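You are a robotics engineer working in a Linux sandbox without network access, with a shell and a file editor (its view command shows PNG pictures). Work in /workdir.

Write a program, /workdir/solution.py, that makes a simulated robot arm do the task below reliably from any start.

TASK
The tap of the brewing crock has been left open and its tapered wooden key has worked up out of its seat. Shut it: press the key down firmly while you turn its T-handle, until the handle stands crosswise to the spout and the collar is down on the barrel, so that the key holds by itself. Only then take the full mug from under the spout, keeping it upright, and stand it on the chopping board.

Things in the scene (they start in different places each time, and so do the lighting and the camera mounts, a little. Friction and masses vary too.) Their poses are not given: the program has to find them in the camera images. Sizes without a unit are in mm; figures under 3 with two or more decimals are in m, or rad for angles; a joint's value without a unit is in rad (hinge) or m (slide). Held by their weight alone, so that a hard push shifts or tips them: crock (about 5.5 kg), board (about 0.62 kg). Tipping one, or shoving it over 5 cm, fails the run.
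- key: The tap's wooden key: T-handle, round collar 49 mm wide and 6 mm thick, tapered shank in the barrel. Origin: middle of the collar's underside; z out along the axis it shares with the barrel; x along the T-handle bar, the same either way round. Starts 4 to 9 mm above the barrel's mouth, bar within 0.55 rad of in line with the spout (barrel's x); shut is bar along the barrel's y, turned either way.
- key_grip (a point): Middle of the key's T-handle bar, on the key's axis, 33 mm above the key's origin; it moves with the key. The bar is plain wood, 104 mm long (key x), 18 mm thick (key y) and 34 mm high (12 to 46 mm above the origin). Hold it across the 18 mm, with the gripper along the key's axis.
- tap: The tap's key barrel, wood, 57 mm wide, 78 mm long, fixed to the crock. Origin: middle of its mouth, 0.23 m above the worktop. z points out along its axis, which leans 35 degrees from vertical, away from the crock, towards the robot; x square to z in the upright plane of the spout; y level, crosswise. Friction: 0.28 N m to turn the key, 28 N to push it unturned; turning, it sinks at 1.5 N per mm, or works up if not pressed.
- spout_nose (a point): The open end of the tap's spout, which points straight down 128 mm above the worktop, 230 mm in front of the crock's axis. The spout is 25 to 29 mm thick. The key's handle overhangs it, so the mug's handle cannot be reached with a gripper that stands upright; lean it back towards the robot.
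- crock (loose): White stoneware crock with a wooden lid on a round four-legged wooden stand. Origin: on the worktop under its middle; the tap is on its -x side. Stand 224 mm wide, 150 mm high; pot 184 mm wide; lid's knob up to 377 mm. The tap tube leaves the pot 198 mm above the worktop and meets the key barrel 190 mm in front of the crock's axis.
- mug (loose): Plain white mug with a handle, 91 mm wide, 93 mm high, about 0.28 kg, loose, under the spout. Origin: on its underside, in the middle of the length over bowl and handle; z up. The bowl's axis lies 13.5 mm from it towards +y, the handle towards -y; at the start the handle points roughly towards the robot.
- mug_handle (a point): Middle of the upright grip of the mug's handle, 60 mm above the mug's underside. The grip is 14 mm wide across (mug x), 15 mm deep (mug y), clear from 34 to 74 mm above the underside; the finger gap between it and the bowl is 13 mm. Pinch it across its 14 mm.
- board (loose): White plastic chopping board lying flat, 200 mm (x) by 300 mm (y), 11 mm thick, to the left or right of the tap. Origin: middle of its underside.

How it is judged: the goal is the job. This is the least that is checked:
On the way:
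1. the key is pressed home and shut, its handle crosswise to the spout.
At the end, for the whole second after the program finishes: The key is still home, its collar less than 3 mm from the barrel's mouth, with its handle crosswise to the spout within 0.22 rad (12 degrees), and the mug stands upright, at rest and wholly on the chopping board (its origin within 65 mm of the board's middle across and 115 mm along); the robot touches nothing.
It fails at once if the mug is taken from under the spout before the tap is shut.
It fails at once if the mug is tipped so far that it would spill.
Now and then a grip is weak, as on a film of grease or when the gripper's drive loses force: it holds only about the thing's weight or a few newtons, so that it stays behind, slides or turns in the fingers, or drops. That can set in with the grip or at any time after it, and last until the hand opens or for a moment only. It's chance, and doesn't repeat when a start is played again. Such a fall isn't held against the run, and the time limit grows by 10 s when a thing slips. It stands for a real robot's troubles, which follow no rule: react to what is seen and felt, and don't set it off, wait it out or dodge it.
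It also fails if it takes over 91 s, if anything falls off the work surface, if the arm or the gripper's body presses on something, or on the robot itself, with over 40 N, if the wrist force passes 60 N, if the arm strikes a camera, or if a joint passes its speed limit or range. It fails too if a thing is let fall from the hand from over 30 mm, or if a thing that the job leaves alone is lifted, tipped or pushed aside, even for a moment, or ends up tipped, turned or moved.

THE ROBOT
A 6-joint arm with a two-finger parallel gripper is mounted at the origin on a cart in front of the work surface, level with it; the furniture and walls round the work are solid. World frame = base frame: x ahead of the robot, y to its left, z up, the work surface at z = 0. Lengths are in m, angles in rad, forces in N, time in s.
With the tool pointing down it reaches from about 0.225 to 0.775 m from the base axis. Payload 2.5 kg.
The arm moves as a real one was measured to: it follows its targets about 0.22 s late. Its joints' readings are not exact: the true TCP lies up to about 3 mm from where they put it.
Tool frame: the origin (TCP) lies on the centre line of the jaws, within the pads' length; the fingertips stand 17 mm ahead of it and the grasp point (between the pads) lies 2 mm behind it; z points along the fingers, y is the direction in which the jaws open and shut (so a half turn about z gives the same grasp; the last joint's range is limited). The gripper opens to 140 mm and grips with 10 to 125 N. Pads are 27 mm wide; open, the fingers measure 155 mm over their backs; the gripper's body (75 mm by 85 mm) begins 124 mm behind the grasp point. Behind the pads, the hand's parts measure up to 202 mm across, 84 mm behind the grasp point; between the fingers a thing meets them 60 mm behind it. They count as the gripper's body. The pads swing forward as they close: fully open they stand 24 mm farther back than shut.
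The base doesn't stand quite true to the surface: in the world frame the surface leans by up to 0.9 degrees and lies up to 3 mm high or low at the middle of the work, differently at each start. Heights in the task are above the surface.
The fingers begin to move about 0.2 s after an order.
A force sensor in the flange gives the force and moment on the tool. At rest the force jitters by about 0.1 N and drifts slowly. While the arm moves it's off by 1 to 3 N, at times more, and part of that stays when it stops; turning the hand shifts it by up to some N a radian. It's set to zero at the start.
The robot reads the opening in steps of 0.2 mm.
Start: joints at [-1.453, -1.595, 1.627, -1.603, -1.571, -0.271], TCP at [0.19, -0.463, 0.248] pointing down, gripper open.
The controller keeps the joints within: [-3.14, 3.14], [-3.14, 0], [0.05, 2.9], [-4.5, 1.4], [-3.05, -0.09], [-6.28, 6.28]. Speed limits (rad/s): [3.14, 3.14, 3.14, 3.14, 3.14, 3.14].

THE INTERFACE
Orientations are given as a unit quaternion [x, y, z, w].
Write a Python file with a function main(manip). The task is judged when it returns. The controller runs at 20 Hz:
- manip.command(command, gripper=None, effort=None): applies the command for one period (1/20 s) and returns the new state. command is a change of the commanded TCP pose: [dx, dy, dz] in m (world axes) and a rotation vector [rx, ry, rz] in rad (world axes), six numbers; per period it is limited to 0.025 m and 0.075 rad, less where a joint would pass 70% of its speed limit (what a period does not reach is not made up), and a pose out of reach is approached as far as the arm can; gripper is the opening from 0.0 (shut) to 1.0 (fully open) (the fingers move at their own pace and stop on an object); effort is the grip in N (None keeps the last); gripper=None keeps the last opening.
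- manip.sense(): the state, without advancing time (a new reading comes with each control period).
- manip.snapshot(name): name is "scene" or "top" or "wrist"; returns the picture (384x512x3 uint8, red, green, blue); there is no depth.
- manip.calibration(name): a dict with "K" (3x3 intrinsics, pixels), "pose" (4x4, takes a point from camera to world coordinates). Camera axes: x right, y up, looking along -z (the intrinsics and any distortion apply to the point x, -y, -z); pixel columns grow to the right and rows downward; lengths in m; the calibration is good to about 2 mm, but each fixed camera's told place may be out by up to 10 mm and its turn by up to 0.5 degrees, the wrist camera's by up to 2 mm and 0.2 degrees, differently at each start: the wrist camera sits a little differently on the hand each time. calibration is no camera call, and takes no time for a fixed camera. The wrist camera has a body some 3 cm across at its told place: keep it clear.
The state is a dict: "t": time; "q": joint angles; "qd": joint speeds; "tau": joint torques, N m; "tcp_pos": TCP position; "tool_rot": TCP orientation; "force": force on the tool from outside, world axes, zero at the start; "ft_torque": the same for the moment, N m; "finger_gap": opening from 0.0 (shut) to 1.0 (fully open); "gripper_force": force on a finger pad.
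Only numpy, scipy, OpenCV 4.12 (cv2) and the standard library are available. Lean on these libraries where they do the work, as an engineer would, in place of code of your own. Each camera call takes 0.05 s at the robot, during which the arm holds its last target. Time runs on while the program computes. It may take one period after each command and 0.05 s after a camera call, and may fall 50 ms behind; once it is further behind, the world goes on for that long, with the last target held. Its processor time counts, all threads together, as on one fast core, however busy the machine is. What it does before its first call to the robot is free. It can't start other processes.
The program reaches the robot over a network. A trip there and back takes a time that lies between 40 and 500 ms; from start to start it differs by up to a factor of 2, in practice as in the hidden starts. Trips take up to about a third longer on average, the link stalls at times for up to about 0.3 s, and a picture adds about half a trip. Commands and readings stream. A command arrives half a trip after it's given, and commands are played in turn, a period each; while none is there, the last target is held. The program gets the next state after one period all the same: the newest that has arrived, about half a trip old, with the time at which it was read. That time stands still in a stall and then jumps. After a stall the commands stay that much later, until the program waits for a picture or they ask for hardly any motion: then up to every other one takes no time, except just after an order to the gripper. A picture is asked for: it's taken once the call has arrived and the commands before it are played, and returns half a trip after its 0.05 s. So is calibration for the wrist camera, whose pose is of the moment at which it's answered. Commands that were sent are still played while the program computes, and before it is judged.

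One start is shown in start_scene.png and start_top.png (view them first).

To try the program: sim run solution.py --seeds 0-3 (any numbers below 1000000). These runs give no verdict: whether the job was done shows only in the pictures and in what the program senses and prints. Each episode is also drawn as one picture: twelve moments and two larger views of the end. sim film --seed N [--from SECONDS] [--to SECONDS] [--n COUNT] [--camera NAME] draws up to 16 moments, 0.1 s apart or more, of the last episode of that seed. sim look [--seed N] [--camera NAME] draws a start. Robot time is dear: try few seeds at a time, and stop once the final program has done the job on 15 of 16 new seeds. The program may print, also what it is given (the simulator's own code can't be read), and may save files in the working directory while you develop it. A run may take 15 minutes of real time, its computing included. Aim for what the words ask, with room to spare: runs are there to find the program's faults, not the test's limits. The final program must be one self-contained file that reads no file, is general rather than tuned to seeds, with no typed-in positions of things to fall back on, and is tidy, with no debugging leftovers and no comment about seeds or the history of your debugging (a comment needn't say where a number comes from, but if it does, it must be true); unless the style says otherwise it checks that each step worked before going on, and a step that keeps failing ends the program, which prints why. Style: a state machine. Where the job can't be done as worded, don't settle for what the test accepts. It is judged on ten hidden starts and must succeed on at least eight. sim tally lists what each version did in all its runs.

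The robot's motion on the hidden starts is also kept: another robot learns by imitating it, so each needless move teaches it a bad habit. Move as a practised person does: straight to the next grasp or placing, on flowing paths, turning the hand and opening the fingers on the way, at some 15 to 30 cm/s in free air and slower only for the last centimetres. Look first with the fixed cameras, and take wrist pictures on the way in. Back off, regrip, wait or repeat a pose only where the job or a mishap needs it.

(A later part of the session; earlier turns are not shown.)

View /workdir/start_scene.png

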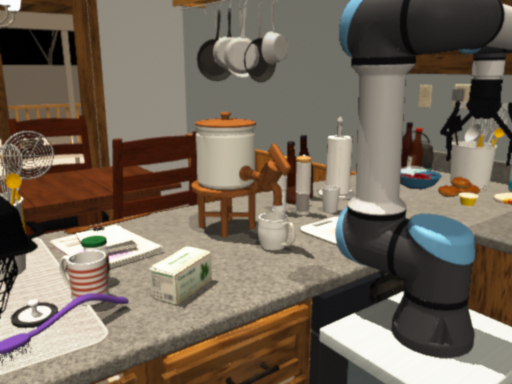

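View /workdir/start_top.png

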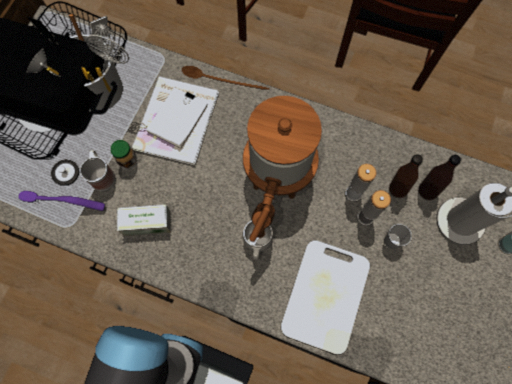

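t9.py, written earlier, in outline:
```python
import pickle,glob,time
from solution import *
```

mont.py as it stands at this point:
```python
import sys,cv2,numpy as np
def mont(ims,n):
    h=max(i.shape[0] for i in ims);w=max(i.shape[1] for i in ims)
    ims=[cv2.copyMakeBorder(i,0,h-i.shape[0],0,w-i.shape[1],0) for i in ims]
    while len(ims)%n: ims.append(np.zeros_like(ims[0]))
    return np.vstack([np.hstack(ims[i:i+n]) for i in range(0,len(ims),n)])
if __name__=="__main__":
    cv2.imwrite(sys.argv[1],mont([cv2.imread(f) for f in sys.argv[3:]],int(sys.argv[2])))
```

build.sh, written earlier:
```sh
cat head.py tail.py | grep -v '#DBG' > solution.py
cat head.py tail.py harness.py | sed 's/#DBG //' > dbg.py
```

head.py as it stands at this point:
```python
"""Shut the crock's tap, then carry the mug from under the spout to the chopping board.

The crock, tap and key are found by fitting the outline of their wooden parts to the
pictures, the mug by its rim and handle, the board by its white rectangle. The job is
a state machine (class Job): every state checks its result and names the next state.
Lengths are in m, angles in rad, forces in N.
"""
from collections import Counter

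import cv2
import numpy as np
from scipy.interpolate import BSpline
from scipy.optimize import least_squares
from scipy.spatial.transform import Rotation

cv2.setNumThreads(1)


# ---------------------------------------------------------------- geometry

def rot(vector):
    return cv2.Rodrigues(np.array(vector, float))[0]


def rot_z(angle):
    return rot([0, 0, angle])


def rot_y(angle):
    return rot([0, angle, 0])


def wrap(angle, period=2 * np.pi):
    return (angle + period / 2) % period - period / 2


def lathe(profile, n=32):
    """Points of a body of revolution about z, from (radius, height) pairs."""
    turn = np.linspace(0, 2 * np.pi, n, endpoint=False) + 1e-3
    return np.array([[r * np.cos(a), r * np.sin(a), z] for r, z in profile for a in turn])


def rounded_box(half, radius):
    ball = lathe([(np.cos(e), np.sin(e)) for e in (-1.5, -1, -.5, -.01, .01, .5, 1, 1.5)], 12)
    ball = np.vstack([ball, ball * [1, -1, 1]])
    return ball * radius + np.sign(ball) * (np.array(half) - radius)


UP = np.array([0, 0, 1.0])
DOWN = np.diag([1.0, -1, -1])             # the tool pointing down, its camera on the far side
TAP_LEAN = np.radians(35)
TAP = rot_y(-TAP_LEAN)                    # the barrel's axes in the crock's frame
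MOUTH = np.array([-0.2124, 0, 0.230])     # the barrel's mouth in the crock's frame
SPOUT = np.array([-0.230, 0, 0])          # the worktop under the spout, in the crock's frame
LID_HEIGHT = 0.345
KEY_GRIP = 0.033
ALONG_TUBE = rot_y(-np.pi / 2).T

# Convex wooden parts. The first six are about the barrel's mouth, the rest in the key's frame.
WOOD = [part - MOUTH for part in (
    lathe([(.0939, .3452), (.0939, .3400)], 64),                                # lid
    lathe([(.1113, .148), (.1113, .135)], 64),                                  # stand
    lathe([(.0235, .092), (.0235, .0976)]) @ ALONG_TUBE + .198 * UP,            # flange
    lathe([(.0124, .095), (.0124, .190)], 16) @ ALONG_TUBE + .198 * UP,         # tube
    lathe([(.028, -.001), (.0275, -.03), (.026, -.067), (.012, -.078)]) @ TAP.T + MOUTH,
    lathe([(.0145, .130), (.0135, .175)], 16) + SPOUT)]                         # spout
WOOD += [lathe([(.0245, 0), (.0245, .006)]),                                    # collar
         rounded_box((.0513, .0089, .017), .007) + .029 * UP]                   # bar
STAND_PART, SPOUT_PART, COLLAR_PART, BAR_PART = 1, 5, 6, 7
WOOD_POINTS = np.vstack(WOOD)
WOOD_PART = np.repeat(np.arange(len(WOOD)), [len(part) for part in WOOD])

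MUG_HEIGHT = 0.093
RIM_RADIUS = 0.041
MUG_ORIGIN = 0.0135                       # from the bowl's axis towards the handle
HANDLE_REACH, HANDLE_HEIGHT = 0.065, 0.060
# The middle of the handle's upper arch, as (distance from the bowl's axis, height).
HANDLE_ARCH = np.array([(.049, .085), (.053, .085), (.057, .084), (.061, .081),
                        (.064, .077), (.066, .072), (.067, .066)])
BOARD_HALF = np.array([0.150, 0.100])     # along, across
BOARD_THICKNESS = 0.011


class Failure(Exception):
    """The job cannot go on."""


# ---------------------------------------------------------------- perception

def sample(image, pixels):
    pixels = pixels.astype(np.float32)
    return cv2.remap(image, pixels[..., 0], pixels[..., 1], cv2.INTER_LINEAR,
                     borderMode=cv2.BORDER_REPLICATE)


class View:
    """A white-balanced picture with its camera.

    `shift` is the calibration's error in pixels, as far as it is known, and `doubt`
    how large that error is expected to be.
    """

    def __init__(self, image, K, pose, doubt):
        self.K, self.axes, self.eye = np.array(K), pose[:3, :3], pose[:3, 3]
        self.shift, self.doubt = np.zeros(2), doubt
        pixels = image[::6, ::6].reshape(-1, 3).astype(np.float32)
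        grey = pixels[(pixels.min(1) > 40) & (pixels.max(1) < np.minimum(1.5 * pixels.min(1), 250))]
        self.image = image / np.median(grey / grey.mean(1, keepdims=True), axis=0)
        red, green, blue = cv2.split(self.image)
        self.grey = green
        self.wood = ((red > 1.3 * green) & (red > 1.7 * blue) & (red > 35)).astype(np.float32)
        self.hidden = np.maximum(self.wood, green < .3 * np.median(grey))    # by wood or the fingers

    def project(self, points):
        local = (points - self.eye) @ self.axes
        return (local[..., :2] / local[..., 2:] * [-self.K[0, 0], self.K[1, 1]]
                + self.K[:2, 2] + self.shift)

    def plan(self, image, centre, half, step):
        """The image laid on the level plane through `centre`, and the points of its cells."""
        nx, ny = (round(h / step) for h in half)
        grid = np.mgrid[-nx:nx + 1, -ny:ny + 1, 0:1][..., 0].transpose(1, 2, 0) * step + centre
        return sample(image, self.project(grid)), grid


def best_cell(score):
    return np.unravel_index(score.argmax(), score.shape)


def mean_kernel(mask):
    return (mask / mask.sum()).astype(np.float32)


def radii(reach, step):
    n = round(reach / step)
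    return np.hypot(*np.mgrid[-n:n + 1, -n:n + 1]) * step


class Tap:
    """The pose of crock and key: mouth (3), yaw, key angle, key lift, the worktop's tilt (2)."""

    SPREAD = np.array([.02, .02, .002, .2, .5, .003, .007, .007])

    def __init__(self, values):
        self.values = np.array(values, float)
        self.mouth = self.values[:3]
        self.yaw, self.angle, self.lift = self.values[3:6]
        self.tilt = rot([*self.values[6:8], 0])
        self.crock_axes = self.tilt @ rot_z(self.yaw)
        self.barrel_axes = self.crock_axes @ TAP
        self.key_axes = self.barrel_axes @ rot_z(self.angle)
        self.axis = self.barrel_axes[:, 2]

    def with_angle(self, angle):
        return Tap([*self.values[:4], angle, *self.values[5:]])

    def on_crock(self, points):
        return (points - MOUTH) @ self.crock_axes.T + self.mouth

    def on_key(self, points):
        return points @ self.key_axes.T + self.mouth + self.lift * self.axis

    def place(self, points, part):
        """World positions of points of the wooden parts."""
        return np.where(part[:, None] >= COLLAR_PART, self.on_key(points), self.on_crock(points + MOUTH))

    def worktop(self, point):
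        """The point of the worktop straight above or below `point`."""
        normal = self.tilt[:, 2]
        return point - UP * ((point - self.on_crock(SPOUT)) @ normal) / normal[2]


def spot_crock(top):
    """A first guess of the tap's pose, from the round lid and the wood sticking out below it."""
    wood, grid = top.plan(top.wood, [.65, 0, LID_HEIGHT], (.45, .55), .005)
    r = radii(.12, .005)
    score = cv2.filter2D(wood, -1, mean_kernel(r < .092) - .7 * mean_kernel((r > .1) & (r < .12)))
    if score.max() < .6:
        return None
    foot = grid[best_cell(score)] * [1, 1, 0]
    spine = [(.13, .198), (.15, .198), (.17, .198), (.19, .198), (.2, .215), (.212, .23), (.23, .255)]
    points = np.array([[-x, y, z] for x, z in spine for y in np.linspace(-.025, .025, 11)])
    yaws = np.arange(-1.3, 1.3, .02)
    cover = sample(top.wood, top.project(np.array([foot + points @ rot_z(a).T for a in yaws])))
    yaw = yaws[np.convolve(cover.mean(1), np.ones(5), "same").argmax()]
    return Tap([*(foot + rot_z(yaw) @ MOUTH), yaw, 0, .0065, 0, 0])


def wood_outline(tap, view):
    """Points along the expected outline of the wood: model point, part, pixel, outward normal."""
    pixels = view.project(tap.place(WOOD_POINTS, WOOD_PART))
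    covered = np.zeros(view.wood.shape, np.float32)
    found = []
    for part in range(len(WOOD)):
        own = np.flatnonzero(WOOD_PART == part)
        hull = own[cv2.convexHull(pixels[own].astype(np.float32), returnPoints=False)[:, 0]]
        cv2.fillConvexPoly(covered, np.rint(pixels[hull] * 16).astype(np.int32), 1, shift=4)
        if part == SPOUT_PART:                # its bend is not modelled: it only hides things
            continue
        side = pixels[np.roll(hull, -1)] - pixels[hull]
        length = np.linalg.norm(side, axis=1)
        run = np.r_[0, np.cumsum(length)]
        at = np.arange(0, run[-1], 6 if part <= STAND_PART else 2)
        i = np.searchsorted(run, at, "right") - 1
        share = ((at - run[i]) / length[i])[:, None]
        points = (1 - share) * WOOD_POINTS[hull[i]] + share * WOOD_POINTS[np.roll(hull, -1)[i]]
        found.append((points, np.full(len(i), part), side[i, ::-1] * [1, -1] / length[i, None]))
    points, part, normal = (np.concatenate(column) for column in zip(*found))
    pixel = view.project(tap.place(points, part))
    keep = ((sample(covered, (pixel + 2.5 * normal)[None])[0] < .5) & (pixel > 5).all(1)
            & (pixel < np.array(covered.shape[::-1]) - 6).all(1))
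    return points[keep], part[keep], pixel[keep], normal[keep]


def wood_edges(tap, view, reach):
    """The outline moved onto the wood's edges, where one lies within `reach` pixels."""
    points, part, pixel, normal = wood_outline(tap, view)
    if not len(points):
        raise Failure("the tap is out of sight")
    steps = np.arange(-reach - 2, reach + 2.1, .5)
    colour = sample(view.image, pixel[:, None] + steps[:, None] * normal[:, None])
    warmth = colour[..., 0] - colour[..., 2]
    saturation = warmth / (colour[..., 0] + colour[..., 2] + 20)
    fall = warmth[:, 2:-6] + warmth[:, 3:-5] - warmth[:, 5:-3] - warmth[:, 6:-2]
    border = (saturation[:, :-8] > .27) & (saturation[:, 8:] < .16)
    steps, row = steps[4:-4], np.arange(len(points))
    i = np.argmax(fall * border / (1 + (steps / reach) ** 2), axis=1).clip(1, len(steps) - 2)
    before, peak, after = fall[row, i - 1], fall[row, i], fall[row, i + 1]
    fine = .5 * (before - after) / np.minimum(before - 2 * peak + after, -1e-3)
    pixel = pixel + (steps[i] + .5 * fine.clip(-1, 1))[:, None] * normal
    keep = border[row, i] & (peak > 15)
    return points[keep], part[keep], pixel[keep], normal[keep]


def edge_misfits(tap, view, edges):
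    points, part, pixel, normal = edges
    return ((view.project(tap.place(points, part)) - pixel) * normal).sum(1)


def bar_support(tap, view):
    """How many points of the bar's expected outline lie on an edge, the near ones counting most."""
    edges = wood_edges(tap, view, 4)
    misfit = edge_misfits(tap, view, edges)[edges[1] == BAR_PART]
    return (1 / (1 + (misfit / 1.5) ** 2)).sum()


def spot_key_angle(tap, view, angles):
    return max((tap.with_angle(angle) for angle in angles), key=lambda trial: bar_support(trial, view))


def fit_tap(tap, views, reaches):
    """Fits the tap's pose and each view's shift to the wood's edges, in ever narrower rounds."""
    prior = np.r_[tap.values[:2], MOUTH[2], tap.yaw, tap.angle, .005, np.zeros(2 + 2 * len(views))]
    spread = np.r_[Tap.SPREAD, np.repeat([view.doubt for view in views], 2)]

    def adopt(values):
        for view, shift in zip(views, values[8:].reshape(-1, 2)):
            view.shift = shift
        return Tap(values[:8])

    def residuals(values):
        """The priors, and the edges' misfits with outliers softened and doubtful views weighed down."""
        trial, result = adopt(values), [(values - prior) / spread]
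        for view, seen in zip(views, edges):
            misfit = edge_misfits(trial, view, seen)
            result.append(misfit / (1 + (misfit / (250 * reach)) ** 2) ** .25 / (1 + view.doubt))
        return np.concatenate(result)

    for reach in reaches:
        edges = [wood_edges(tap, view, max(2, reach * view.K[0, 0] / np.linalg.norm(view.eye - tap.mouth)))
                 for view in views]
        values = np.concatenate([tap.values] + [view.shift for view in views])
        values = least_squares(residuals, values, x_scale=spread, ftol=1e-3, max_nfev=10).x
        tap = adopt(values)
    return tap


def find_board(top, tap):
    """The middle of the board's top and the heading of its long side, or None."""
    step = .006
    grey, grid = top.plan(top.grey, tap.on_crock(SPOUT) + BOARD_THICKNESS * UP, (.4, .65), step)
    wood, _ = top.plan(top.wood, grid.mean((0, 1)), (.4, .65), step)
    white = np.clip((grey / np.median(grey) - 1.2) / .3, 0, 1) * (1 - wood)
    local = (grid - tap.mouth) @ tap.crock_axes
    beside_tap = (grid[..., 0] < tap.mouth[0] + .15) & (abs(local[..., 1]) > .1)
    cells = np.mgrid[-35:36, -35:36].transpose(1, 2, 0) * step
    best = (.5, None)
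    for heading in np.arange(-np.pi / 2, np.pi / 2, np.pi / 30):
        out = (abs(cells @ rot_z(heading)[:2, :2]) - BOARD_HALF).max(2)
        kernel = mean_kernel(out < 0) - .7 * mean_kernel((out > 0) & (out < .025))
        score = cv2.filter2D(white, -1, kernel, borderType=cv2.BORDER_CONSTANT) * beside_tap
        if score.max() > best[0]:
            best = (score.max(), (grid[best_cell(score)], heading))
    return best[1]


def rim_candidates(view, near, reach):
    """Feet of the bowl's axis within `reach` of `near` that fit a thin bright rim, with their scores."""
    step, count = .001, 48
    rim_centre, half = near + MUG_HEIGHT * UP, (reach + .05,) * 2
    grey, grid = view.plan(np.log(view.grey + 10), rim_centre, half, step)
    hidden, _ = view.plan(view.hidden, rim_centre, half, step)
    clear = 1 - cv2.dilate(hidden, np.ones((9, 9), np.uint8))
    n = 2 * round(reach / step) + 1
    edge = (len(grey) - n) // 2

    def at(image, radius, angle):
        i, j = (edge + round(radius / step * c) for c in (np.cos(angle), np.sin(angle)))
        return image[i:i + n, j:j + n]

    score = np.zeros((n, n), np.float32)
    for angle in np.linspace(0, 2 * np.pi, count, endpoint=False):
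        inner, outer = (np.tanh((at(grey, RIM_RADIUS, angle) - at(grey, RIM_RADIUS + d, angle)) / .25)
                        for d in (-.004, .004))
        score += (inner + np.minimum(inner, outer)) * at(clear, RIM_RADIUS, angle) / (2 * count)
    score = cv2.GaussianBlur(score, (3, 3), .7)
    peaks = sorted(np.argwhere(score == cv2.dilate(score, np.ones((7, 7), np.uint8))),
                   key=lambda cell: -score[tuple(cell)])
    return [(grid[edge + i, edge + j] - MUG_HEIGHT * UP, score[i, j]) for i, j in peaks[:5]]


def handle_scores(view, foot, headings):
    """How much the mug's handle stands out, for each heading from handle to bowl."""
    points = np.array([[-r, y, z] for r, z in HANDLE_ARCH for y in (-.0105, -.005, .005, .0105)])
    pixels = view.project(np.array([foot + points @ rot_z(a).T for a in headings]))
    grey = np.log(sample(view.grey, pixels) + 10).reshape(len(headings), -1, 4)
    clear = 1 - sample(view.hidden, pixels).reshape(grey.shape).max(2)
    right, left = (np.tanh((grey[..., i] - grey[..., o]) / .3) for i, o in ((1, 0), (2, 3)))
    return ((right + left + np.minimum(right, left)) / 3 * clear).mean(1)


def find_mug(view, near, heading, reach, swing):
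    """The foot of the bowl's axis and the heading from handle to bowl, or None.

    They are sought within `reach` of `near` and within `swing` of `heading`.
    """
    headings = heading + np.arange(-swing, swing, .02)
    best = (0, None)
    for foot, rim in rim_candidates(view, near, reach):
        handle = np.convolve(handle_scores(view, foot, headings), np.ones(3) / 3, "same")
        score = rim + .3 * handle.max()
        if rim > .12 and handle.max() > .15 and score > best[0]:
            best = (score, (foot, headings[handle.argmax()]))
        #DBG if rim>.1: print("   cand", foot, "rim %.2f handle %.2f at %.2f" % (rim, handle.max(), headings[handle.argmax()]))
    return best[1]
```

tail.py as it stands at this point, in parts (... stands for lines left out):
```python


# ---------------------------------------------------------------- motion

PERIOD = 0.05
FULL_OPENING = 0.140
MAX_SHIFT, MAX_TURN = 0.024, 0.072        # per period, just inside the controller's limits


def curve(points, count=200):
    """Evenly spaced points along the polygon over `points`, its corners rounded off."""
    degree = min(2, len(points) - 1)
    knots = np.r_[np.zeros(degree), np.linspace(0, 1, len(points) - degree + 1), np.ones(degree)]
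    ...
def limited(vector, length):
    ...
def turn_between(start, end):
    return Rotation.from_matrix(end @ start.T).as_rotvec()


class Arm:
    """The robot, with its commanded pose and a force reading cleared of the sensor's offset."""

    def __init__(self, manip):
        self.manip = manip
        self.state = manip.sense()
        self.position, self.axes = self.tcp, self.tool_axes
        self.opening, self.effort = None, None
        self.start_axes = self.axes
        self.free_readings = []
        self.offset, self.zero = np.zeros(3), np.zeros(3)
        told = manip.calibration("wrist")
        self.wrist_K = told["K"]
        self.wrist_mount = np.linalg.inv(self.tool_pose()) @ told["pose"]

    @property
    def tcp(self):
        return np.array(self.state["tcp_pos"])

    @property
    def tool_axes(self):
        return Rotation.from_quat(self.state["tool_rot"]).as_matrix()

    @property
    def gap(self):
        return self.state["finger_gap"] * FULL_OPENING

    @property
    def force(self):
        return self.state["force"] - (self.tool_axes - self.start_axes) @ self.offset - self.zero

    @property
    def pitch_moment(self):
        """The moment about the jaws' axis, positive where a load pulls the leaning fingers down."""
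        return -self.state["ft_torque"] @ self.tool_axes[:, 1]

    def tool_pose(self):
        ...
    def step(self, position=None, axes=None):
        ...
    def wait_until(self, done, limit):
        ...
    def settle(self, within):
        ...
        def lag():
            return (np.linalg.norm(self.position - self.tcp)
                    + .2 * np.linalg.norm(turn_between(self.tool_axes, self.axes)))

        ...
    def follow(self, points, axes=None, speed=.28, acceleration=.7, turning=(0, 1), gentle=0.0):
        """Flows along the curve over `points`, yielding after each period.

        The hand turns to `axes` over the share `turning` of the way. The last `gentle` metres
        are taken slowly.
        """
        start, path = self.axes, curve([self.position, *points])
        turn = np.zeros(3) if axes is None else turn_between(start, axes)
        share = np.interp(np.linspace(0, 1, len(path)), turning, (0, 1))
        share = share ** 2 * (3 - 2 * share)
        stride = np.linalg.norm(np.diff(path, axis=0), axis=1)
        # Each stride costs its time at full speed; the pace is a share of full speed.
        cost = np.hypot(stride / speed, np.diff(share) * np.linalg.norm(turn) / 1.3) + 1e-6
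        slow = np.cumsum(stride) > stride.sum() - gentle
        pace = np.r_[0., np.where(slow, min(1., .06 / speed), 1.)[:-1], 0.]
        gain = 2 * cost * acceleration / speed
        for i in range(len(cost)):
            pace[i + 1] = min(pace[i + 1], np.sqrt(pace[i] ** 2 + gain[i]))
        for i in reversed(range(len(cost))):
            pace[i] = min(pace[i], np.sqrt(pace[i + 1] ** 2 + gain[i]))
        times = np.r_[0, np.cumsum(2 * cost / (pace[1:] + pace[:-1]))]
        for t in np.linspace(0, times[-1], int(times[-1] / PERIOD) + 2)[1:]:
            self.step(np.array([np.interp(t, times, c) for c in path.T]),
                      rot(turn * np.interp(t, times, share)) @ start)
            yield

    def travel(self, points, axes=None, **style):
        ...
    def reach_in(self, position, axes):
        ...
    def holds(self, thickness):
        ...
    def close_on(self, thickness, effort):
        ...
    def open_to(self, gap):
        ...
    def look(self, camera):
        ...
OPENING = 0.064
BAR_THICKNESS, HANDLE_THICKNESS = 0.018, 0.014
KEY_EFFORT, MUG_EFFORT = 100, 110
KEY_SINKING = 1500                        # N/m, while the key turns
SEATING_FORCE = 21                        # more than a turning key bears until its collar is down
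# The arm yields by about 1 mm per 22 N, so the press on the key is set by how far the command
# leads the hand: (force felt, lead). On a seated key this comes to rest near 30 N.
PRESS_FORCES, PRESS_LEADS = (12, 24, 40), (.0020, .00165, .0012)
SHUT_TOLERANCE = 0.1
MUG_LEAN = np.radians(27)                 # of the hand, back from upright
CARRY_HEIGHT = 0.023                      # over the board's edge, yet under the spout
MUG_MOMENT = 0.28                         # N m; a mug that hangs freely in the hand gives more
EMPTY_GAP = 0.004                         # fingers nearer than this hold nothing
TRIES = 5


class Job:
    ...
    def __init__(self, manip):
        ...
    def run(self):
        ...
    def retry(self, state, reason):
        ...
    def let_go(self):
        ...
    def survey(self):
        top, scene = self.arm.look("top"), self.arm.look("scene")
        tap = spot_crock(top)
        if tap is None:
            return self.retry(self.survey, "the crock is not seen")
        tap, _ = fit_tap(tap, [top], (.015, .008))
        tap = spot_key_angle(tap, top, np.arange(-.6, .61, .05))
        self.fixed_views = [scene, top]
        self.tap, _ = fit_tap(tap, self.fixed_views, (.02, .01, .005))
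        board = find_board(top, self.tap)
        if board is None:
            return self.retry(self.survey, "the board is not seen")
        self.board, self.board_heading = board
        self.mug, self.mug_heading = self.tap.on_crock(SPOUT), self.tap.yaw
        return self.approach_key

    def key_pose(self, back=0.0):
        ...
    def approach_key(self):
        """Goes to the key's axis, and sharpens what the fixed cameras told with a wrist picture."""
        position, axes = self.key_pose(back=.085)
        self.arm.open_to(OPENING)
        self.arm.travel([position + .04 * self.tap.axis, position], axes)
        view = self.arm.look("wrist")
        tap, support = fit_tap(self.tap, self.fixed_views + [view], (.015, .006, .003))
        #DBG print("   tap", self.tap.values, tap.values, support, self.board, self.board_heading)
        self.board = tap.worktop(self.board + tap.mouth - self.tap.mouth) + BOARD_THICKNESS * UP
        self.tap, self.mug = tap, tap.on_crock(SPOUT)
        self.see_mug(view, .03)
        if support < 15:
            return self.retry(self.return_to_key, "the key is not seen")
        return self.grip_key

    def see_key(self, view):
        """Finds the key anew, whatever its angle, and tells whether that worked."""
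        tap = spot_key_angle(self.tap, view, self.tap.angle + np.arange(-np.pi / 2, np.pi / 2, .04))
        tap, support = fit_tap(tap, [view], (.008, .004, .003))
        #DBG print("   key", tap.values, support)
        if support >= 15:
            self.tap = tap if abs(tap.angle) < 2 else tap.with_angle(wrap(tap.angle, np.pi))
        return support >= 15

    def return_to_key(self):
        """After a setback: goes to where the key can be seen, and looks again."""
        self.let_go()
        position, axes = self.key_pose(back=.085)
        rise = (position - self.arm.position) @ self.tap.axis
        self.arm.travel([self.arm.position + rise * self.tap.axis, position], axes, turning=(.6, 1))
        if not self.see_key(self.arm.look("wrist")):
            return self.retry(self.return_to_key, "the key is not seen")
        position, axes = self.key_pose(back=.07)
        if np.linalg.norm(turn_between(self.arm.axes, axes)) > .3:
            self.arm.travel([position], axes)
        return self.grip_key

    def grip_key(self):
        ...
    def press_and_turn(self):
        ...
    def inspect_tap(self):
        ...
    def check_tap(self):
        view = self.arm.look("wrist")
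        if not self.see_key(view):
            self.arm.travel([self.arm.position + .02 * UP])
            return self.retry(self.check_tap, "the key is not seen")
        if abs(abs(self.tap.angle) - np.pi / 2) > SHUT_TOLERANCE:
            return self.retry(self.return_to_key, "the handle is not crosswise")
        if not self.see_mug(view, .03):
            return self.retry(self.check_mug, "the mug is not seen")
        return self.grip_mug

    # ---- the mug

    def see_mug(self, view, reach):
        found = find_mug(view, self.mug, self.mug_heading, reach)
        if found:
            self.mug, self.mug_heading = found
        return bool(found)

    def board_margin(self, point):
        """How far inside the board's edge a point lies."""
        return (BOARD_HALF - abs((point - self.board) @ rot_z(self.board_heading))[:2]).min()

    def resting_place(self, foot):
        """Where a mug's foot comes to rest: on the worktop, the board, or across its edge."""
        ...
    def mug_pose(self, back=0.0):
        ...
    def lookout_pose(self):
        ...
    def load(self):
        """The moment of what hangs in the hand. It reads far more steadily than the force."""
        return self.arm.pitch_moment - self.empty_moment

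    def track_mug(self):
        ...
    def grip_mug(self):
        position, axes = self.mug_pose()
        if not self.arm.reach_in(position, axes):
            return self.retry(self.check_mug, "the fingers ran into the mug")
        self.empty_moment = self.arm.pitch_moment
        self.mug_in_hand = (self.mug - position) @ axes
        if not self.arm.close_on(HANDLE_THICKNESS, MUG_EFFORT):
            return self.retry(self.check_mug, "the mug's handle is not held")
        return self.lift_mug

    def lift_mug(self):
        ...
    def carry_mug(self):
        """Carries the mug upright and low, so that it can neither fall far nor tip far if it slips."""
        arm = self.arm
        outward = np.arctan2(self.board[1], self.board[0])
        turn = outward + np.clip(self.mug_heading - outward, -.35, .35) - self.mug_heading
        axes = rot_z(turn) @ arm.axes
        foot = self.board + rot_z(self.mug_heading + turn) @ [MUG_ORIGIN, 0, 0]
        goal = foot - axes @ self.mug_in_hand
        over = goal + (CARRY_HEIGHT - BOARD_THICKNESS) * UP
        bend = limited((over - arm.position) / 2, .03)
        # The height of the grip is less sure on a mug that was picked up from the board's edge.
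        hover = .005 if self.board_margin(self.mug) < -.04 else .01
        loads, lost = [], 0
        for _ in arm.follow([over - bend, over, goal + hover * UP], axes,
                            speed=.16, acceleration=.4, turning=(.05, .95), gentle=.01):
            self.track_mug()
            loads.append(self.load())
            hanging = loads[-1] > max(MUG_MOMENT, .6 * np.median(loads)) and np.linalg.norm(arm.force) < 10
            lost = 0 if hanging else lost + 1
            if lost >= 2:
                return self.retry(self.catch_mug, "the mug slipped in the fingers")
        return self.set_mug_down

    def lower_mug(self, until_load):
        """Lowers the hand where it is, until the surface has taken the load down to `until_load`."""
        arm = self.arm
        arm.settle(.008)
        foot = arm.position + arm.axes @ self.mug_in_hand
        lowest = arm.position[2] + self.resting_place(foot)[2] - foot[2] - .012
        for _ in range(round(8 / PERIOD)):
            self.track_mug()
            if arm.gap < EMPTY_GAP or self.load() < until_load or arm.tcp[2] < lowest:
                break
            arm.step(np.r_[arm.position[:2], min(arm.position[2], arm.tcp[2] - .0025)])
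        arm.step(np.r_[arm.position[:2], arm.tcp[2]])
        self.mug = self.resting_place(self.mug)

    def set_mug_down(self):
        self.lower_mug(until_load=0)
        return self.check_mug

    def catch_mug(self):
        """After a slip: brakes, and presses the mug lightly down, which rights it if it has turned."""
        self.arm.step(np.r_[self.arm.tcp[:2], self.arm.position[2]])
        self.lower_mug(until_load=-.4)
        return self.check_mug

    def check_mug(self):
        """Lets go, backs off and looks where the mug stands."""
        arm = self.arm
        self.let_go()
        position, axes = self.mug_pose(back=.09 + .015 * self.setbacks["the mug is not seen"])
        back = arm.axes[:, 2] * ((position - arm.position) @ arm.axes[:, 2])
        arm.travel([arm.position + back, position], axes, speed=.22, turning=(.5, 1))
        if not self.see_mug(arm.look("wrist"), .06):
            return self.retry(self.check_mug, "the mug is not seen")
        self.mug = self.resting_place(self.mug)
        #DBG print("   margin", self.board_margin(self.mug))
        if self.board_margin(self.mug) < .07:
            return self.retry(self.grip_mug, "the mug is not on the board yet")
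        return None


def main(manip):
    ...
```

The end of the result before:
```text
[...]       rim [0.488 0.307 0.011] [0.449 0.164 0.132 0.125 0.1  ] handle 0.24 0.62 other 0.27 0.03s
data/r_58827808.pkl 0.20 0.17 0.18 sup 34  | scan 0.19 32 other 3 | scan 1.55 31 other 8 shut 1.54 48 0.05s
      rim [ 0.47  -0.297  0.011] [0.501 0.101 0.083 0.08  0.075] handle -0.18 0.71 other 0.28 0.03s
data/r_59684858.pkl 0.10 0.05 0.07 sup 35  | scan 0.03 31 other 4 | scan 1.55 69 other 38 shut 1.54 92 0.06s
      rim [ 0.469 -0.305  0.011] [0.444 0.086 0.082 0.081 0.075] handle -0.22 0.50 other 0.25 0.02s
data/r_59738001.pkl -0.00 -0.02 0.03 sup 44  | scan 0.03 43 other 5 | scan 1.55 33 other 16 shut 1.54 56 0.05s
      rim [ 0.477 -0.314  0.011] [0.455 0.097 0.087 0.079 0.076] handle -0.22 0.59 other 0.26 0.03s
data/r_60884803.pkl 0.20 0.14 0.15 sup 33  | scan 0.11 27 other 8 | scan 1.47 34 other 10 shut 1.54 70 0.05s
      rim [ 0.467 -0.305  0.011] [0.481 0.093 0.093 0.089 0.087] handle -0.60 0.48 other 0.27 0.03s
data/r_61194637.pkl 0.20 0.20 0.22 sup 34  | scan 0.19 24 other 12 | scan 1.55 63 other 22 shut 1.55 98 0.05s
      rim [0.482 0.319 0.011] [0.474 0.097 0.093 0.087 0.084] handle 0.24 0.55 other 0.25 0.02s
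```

```bash
cd /workdir; cat > t10.py <<'E'
from t9 import *
from mont import mont
ims=[]
for f,k,z in [('56845067',4,-.003),('56845067',6,-.003),('56845067',8,-.003),('58058153',2,.009),('56529202',2,.008),('58233119',2,.012),('60884803',2,.009),('59738001',2,.011)]:
    d=pickle.load(open('data/r_%s.pkl'%f,'rb'));w=[wv(d,p) for p in d['pics'] if p[0]=='wrist'][k]
    near=np.array([.482,.278,z]) if '56845067' in f else w.eye*[1,1,0]+.09*w.axes[:,1]*[1,1,0]+[0,0,z]
    print([round(float(rim_candidates(w,near+[0,0,dz],.13)[0][1]),2) for dz in(-.012,-.008,-.004,0,.004,.008,.012)])
    foot=rim_candidates(w,near,.13)[0][0];H=np.arange(-np.pi,np.pi,.02);s=handle_scores(w,foot,H);h=H[s.argmax()];o=np.where(abs(wrap(H-h))>.35,s,-1);print(h,s.max(),H[o.argmax()],o.max())
    P=np.vstack([lathe([(RIM_RADIUS,.093)],24),[[-r,y,z] for y in(-.007,.007) for r,z in HANDLE_ARCH]])@rot_z(h).T+foot
    uv=w.project(P);c=w.project(foot+.08*UP).astype(int);n=85;c=c-n;z=240/n
    im=cv2.resize(w.image[c[1]:c[1]+2*n,c[0]:c[0]+2*n,::-1].clip(0,255),None,fx=z,fy=z,interpolation=cv2.INTER_CUBIC)
    for p in uv: cv2.circle(im,tuple(((p-c+.5)*z).astype(int)),2,(0,0,255),-1)
    ims.append(im)
cv2.imwrite('m.png',mont(ims,4))
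E
python3 t10.py 2>/dev/null
```

View /workdir/m.png

```text
[0.75, 0.84, 0.85, 0.7, 0.46, 0.13, 0.13]
-0.9615926535897912 0.3495285 -1.3215926535897915 0.34923634
[0.77, 0.86, 0.86, 0.77, 0.53, 0.2, 0.12]
-0.9415926535897912 0.40929037 -1.3215926535897915 0.4015071
[0.79, 0.87, 0.85, 0.78, 0.58, 0.28, 0.15]
1.0984073464102106 0.45417622 -0.9215926535897911 0.4201518
[0.28, 0.37, 0.42, 0.4, 0.32, 0.19, 0.12]
-0.24159265358979054 0.36954096 2.698407346410212 0.3030551
[0.3, 0.41, 0.44, 0.42, 0.35, 0.26, 0.19]
-0.5215926535897908 0.42185313 2.618407346410212 0.27024314
[0.31, 0.43, 0.47, 0.42, 0.29, 0.11, 0.18]
0.23840734641020989 0.35546118 -2.5415926535897926 0.28579527
[0.43, 0.54, 0.55, 0.51, 0.42, 0.34, 0.28]
-0.6015926535897909 0.53678745 2.7184073464102116 0.26923367
[0.23, 0.39, 0.45, 0.46, 0.36, 0.23, 0.13]
-0.22159265358979052 0.58528346 2.4384073464102123 0.25692958
```

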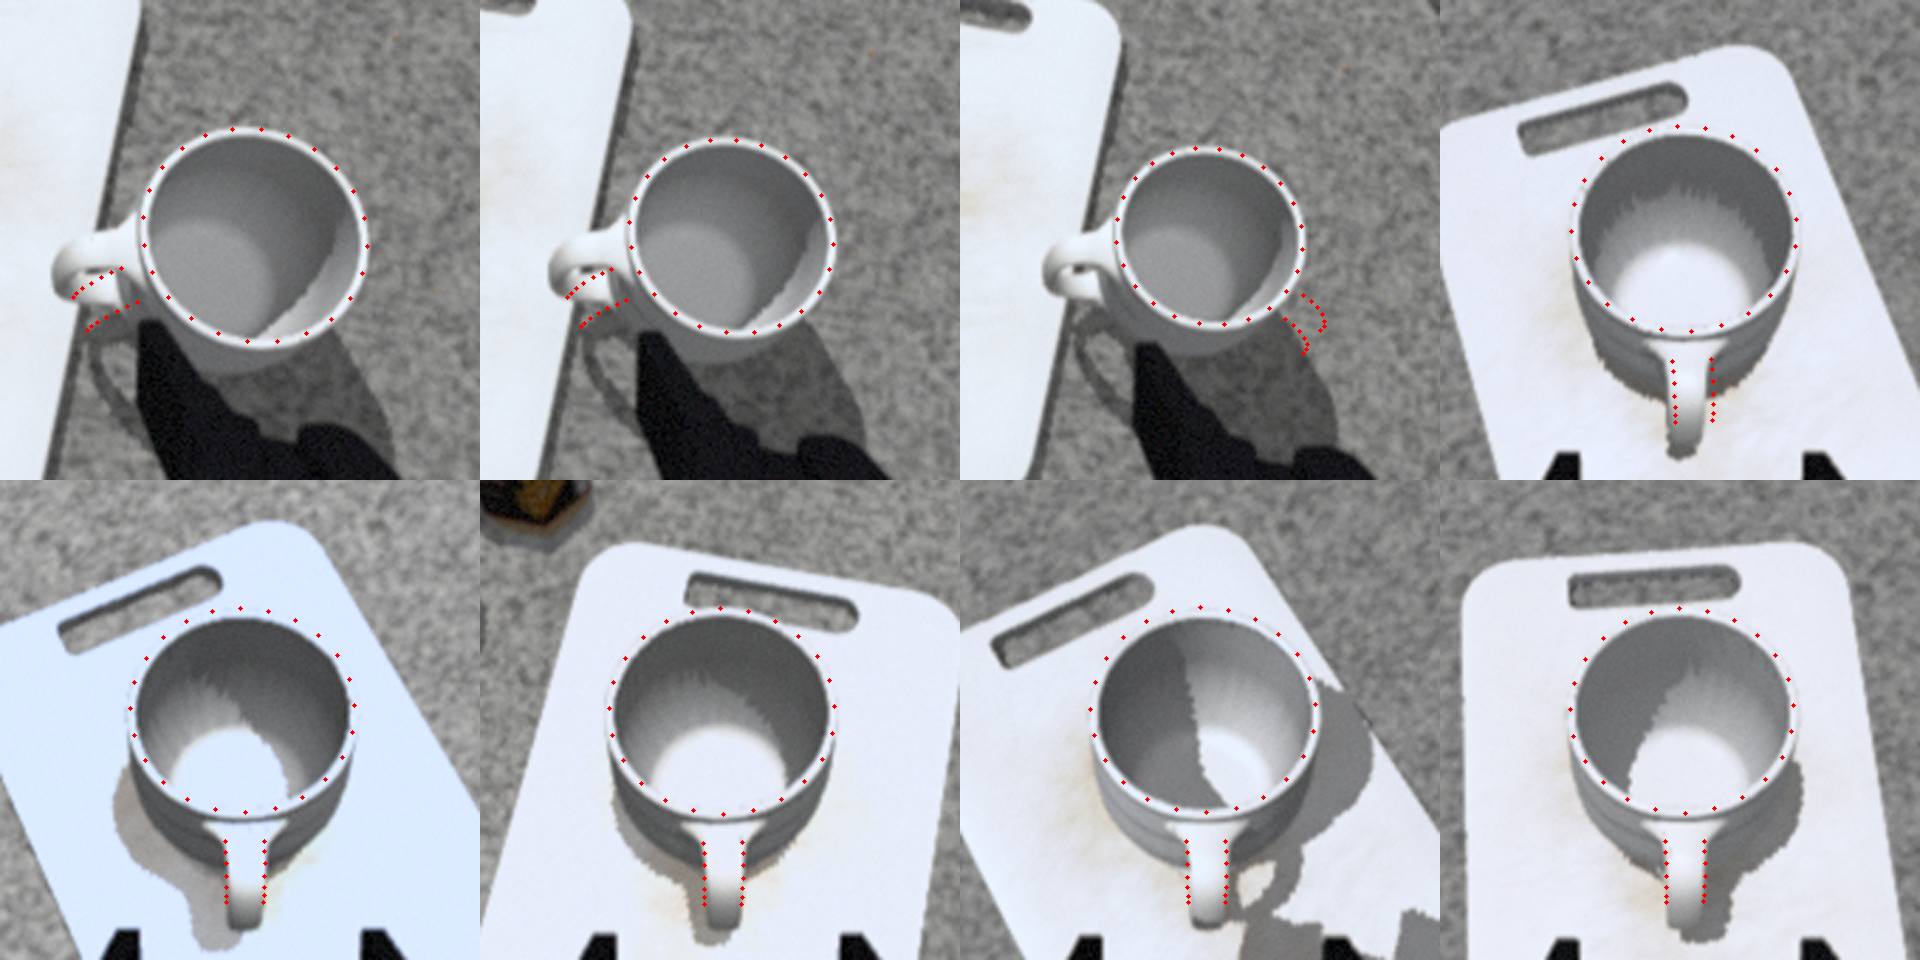

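```bash
cd /workdir; python3 - <<'E'
s=open('head.py').read()
s=s.replace("RIM_RADIUS = 0.041\n","RIM_RADIUS = 0.0416\n")
s=s[:s.index("def handle_scores")]+'''def handle_scores(view, foot, headings):
    """How much the handle stands out as a band as white as the rim, for each of the headings."""
    points = np.array([[-r, y, z] for r, z in HANDLE_ARCH for y in (-.0105, -.005, .005, .0105)])
    pixels = view.project(np.array([foot + points @ rot_z(a).T for a in headings]))
    rim = view.project(foot + lathe([(RIM_RADIUS, MUG_HEIGHT)]))
    hidden = cv2.fillConvexPoly(view.hidden.copy(), np.rint(rim).astype(np.int32), 1)
    grey = sample(view.grey, pixels).reshape(len(headings), -1, 4) + 10
    clear = 1 - sample(hidden, pixels).reshape(grey.shape).max(2)
    white = np.minimum(grey[..., 1:3].mean(2) / (np.percentile(sample(view.grey, rim[None]), 80) + 10), 1)
    right, left = (np.tanh(np.log(grey[..., i] / grey[..., o]) / .3) for i, o in ((1, 0), (2, 3)))
    return ((right + left + np.minimum(right, left)) / 3 * white * clear).mean(1)


def find_mug(view, places, reach, heading, swing):
    """The foot of the bowl's axis and the heading from handle to bowl, or None.

    They are sought within `reach` of one of the `places` and within `swing` of `heading`.
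    """
    headings = heading + np.arange(-swing, swing, .02)
    best = (0, None)
    for foot, rim in (candidate for place in places for candidate in rim_candidates(view, place, reach)):
        if rim < .18:
            continue
        handle = np.convolve(handle_scores(view, foot, headings), np.ones(3) / 3, "same")
        score = rim + .3 * handle.max()
        if handle.max() > .12 and score > best[0]:
            best = (score, (foot, wrap(headings[handle.argmax()])))
        #DBG print("   cand", foot, "rim %.2f handle %.2f at %.2f" % (rim, handle.max(), headings[handle.argmax()]))
    return best[1]
'''
open('head.py','w').write(s)

s=open('tail.py').read()
s=s.replace("tap, _ = fit_tap","tap = fit_tap").replace("np.arange(-.6, .61, .05)","np.arange(-.6, .61, .1)")
s=s.replace("""tap, support = fit_tap(self.tap, self.fixed_views + [view], (.015, .006, .003))
""","""tap = fit_tap(self.tap, self.fixed_views + [view], (.015, .006, .003))
""").replace("tap.values, support, self.board","tap.values, bar_support(tap, view), self.board")
s=s.replace("""        self.see_mug(view, .03)
        if support < 15:
""","""        self.see_mug_under_spout(view)        # a finger may hide it; it is looked for again later
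        if bar_support(tap, view) < KEY_SEEN:
""").replace("self.tap, self.mug = tap, tap.on_crock(SPOUT)","self.tap, self.mug = tap, tap.on_crock(SPOUT)")
a=s.index("    def see_key");b=s.index("    def return_to_key")
s=s[:a]+'''    def see_key(self, view):
        """Finds the key anew, at its expected angle or else at any, and tells whether that worked."""
        reaches = (.008, .004, .003)
        tap = fit_tap(self.tap, [view], reaches)
        if bar_support(tap, view) < 2 * KEY_SEEN:
            angles = np.arange(-np.pi / 2, np.pi / 2, .08)
            other = fit_tap(spot_key_angle(self.tap, view, angles), [view], reaches)
            tap = max(tap, other, key=lambda trial: bar_support(trial, view))
        #DBG print("   key", tap.values, bar_support(tap, view))
        if bar_support(tap, view) < KEY_SEEN:
            return False
        self.tap = tap.with_angle(self.tap.angle + wrap(tap.angle - self.tap.angle, np.pi))
        return True

'''+s[b:]
s=s.replace("SHUT_TOLERANCE = 0.1\n","SHUT_TOLERANCE = 0.1\nKEY_SEEN = 20                             # edge points on the bar\n")
s=s.replace("if not self.see_mug(view, .03):","if not self.see_mug_under_spout(view):")
a=s.index("    def see_mug(");b=s.index("    def board_margin")
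s=s[:a]+'''    def see_mug(self, view, places, reach, heading, swing):
        found = find_mug(view, places, reach, heading, swing)
        if found:
            self.mug, self.mug_heading = found
        return bool(found)

    def see_mug_under_spout(self, view):
        return self.see_mug(view, [self.tap.on_crock(SPOUT)], .035, self.tap.yaw, 1.3)

'''+s[b:]
a=s.index("        if not self.see_mug(arm.look");b=s.index("def main")
s=s[:a]+'''        expected, facing = self.mug, self.mug_heading
        levels = [self.tap.worktop(expected) + height * UP for height in (0, BOARD_THICKNESS)]
        if not self.see_mug(arm.look("wrist"), levels, .12, facing, np.pi):
            return self.retry(self.check_mug, "the mug is not seen")
        self.mug = self.resting_place(self.mug)
        #DBG print("   margin", self.board_margin(self.mug))
        if self.board_margin(self.mug) > .075:
            return None
        if abs(wrap(self.mug_heading - facing)) > .25 or np.linalg.norm(self.mug - expected) > .03:
            return self.retry(self.check_mug, "the mug has moved: its handle needs a look from the front")
        return self.retry(self.grip_mug, "the mug is not on the board yet")


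'''+s[b:]
s=s.replace('''        position, axes = self.mug_pose(back=.09 + .015 * self.setbacks["the mug is not seen"])
        back = arm.axes[:, 2] * ((position - arm.position) @ arm.axes[:, 2])
        arm.travel([arm.position + back, position], axes, speed=.22, turning=(.5, 1))
''','''        position, axes = self.mug_pose(back=.09 + .03 * self.setbacks["the mug is not seen"])
        rise = max(position[2] - arm.position[2], 0)
        way = np.linalg.norm(position - arm.position)
        arm.travel([arm.position + rise * arm.axes[:, 2] / arm.axes[2, 2], position], axes,
                   speed=.22, turning=(min(.7, rise / (way + 1e-6)), 1))
''')
s=s.replace("np.linalg.norm(turn) / 1.3)","np.linalg.norm(turn) * SWING_RADIUS / speed)")
s=s.replace("np.hypot(stride / speed, np.diff(share) * np.linalg.norm(turn) * SWING_RADIUS / speed)","np.hypot(stride, np.diff(share) * np.linalg.norm(turn) * SWING_RADIUS) / speed")
s=s.replace("MAX_SHIFT, MAX_TURN","SWING_RADIUS = 0.2                        # a turn of the hand counts as a way this far from its axis\nMAX_SHIFT, MAX_TURN",1)
s=s.replace("+ .2 * np.linalg.norm(turn_between","+ SWING_RADIUS * np.linalg.norm(turn_between")
s=s.replace("turn = outward + np.clip(self.mug_heading - outward, -.35, .35) - self.mug_heading","askew = wrap(self.mug_heading - outward)\n        turn = np.clip(askew, -.35, .35) - askew")
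s=s.replace('''    def pitch_moment(self):
        """The moment about the jaws' axis, positive where a load pulls the leaning fingers down."""
        return -self.state["ft_torque"] @ self.tool_axes[:, 1]''','''    def moment(self):
        """The moment on the tool, in its own axes."""
        return self.state["ft_torque"] @ self.tool_axes''')
s=s.replace("return self.arm.pitch_moment - self.empty_moment","return (self.empty_moment - self.arm.moment)[1]").replace("self.arm.pitch_moment","self.arm.moment")
s=s.replace('''        loads, lost = [], 0
''','''        loads, gap, lost = [], arm.gap, 0
''')
s=s.replace('''            hanging = loads[-1] > max(MUG_MOMENT, .6 * np.median(loads)) and np.linalg.norm(arm.force) < 10
            lost = 0 if hanging else lost + 1
''','''            hanging = loads[-1] > max(MUG_MOMENT, .6 * np.median(loads))
            dragging = abs((arm.moment - self.empty_moment)[0]) > .45
            loose = not arm.holds(HANDLE_THICKNESS) or abs(arm.gap - gap) > .0015
            lost = lost + 1 if dragging or loose or not hanging else 0
''')
s=s.replace('''    def lower_mug(self, until_load):
        """Lowers the hand where it is, until the surface has taken the load down to `until_load`."""''','''    def lower_mug(self, until_load, leeway):
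        """Lowers the hand where it is, until the surface has taken the load down to `until_load`.

        It goes at most `leeway` below the height at which the mug should stand.
        """''').replace("- foot[2] - .012","- foot[2] - leeway").replace("until_load=0)","until_load=0, leeway=.012)").replace("until_load=-.4)","until_load=-.25, leeway=.002)")
open('tail.py','w').write(s)
E
sh build.sh
cat > t11.py <<'E'
from t9 import *
import dbg
for f in sorted(glob.glob('data/r_*')):
    d=pickle.load(open(f,'rb'));tap=Tap([l for l in d['log'] if l['state']=='grip_key'][0]['tap']);W=[wv(d,p) for p in d['pics'] if p[0]=='wrist'];print(f)
    for k,w in enumerate(W):
        print('  view',k)
        if k<2: dbg.find_mug(w,[tap.on_crock(SPOUT)],.035,tap.yaw,1.3)
        elif k>=4 or k==len(W)-1:
            n=tap.worktop(w.eye+.09*w.axes[:,1]);dbg.find_mug(w,[n,n+.011*UP],.13,0,np.pi)
    L=[l for l in d['log'] if l['state']=='carry_mug'];M=np.array([l['ft_torque']@Rotation.from_quat(l['tool_rot']).as_matrix() for l in L]);e=[l for l in d['log'] if l['state']=='grip_mug' and l['finger_gap']>.44][-1];M-=e['ft_torque']@Rotation.from_quat(e['tool_rot']).as_matrix()
    print('  roll',abs(M[8:,0]).max(),abs(M[:8,0]).max(),'load',(-M[8:,1]).min(),'gap',np.ptp([l['finger_gap']*140 for l in L[2:]]))
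E
python3 t11.py
```

```text
data/r_49980825.pkl
  view 0
  view 1
   cand [0.527 0.078 0.002] rim 0.31 handle 0.83 at 0.21
  view 2
   cand [0.491 0.305 0.002] rim 0.26 handle 0.66 at 0.24
   cand [0.485 0.304 0.013] rim 0.44 handle 0.53 at 0.26
  roll 0.21676615004902716 0.36559523893676094 load 0.5738227202915541 gap 0.0
data/r_50472079.pkl
  view 0
  view 1
   cand [ 0.532 -0.004  0.004] rim 0.33 handle 0.81 at -0.23
  view 2
   cand [ 0.474 -0.295  0.004] rim 0.34 handle 0.71 at -0.20
   cand [ 0.469 -0.294  0.015] rim 0.37 handle 0.60 at -0.20
  roll 0.22065157802672705 0.1546953884865147 load 0.6549079020717679 gap 0.0
data/r_56529202.pkl
  view 0
   cand [ 0.534  0.045 -0.   ] rim 0.41 handle 0.63 at -0.55
  view 1
   cand [ 0.532  0.044 -0.   ] rim 0.36 handle 0.74 at -0.55
  view 2
   cand [ 0.477 -0.294 -0.002] rim 0.37 handle 0.54 at -0.50
   cand [ 0.473 -0.292  0.009] rim 0.35 handle 0.43 at -0.52
  roll 0.204115882940892 0.3070052126267834 load 0.5914098442813196 gap 0.0
data/r_56845067.pkl
  view 0
   cand [ 0.496  0.05  -0.003] rim 0.32 handle 0.63 at -0.54
  view 1
   cand [ 0.499  0.049 -0.003] rim 0.35 handle 0.83 at -0.58
  view 2
  view 3
  view 4
   cand [ 0.452  0.183 -0.005] rim 0.72 handle 0.31 at -1.32
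  view 5
   cand [ 0.452  0.183 -0.005] rim 0.72 handle 0.33 at -1.32
  view 6
   cand [ 0.451  0.183 -0.005] rim 0.73 handle 0.35 at -1.32
  view 7
   cand [ 0.452  0.182 -0.005] rim 0.71 handle 0.34 at -1.32
  view 8
   cand [ 0.452  0.183 -0.005] rim 0.72 handle 0.32 at -1.30
  roll 1.8795444087085962 0.0621829774755378 load -0.09769722341729659 gap 4.804999999999998
data/r_58058153.pkl
  view 0
   cand [ 0.489 -0.04  -0.003] rim 0.31 handle 0.76 at -0.30
  view 1
   cand [ 0.489 -0.04  -0.003] rim 0.28 handle 0.77 at -0.30
  view 2
   cand [ 0.476 -0.304 -0.004] rim 0.29 handle 0.44 at -0.26
   cand [ 0.472 -0.303  0.007] rim 0.38 handle 0.36 at -0.28
  roll 0.21663362597476507 0.2746302455864308 load 0.611958001514036 gap 0.0
data/r_58233119.pkl
  view 0
  view 1
   cand [0.503 0.07  0.002] rim 0.33 handle 0.72 at -0.52
  view 2
   cand [0.492 0.315 0.   ] rim 0.35 handle 0.52 at 0.26
   cand [0.486 0.314 0.011] rim 0.40 handle 0.40 at 0.26
  roll 0.09426006604894288 0.07031068498006007 load 0.47674099807939874 gap 1.8599999999999977
data/r_58768694.pkl
  view 0
  view 1
   cand [0.554 0.037 0.001] rim 0.42 handle 0.85 at -0.50
  view 2
   cand [ 0.494  0.308 -0.001] rim 0.24 handle 0.71 at 0.24
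   cand [0.488 0.307 0.01 ] rim 0.43 handle 0.56 at 0.24
  roll 0.1405835936403961 0.18527305553035273 load 0.3324046152581297 gap 0.0
data/r_58827808.pkl
  view 0
  view 1
   cand [ 0.547 -0.038  0.001] rim 0.20 handle 0.49 at 0.51
  view 2
   cand [ 0.474 -0.298  0.002] rim 0.35 handle 0.73 at -0.18
   cand [ 0.469 -0.297  0.013] rim 0.43 handle 0.61 at -0.20
  roll 0.11662239376021494 0.44008086875088376 load 0.3799765755726525 gap 0.0
data/r_59684858.pkl
  view 0
   cand [0.52  0.018 0.   ] rim 0.34 handle 0.69 at 0.01
  view 1
   cand [0.519 0.017 0.   ] rim 0.33 handle 0.83 at 0.01
  view 2
   cand [ 0.474 -0.307  0.001] rim 0.34 handle 0.55 at -0.24
   cand [ 0.468 -0.305  0.012] rim 0.38 handle 0.43 at -0.24
  roll 0.18216995279502812 0.2645122074070861 load 0.5671182204335242 gap 0.0
data/r_59738001.pkl
  view 0
  view 1
   cand [0.541 0.034 0.002] rim 0.35 handle 0.81 at 0.02
  view 2
   cand [ 0.482 -0.315  0.001] rim 0.36 handle 0.60 at -0.20
   cand [ 0.477 -0.314  0.012] rim 0.39 handle 0.54 at -0.22
  roll 0.1670331558097012 0.32234897323649553 load 0.45686552669344094 gap 0.0
data/r_60884803.pkl
  view 0
   cand [ 0.511  0.018 -0.001] rim 0.38 handle 0.84 at -0.61
  view 1
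   cand [ 0.509  0.019 -0.001] rim 0.30 handle 0.78 at -0.61
  view 2
   cand [ 0.471 -0.309 -0.002] rim 0.48 handle 0.55 at -0.60
   cand [ 0.468 -0.306  0.009] rim 0.47 handle 0.48 at -0.60
  roll 0.1953824796562214 0.26370080808699137 load 0.5573225585428766 gap 0.0
data/r_61194637.pkl
  view 0
  view 1
   cand [0.551 0.006 0.001] rim 0.23 handle 0.82 at 0.19
  view 2
   cand [0.486 0.32  0.002] rim 0.35 handle 0.58 at 0.24
   cand [0.48  0.319 0.013] rim 0.40 handle 0.48 at 0.26
  roll 0.12637428588382627 0.06402163686761678 load 0.46759823026041714 gap 0.0
```

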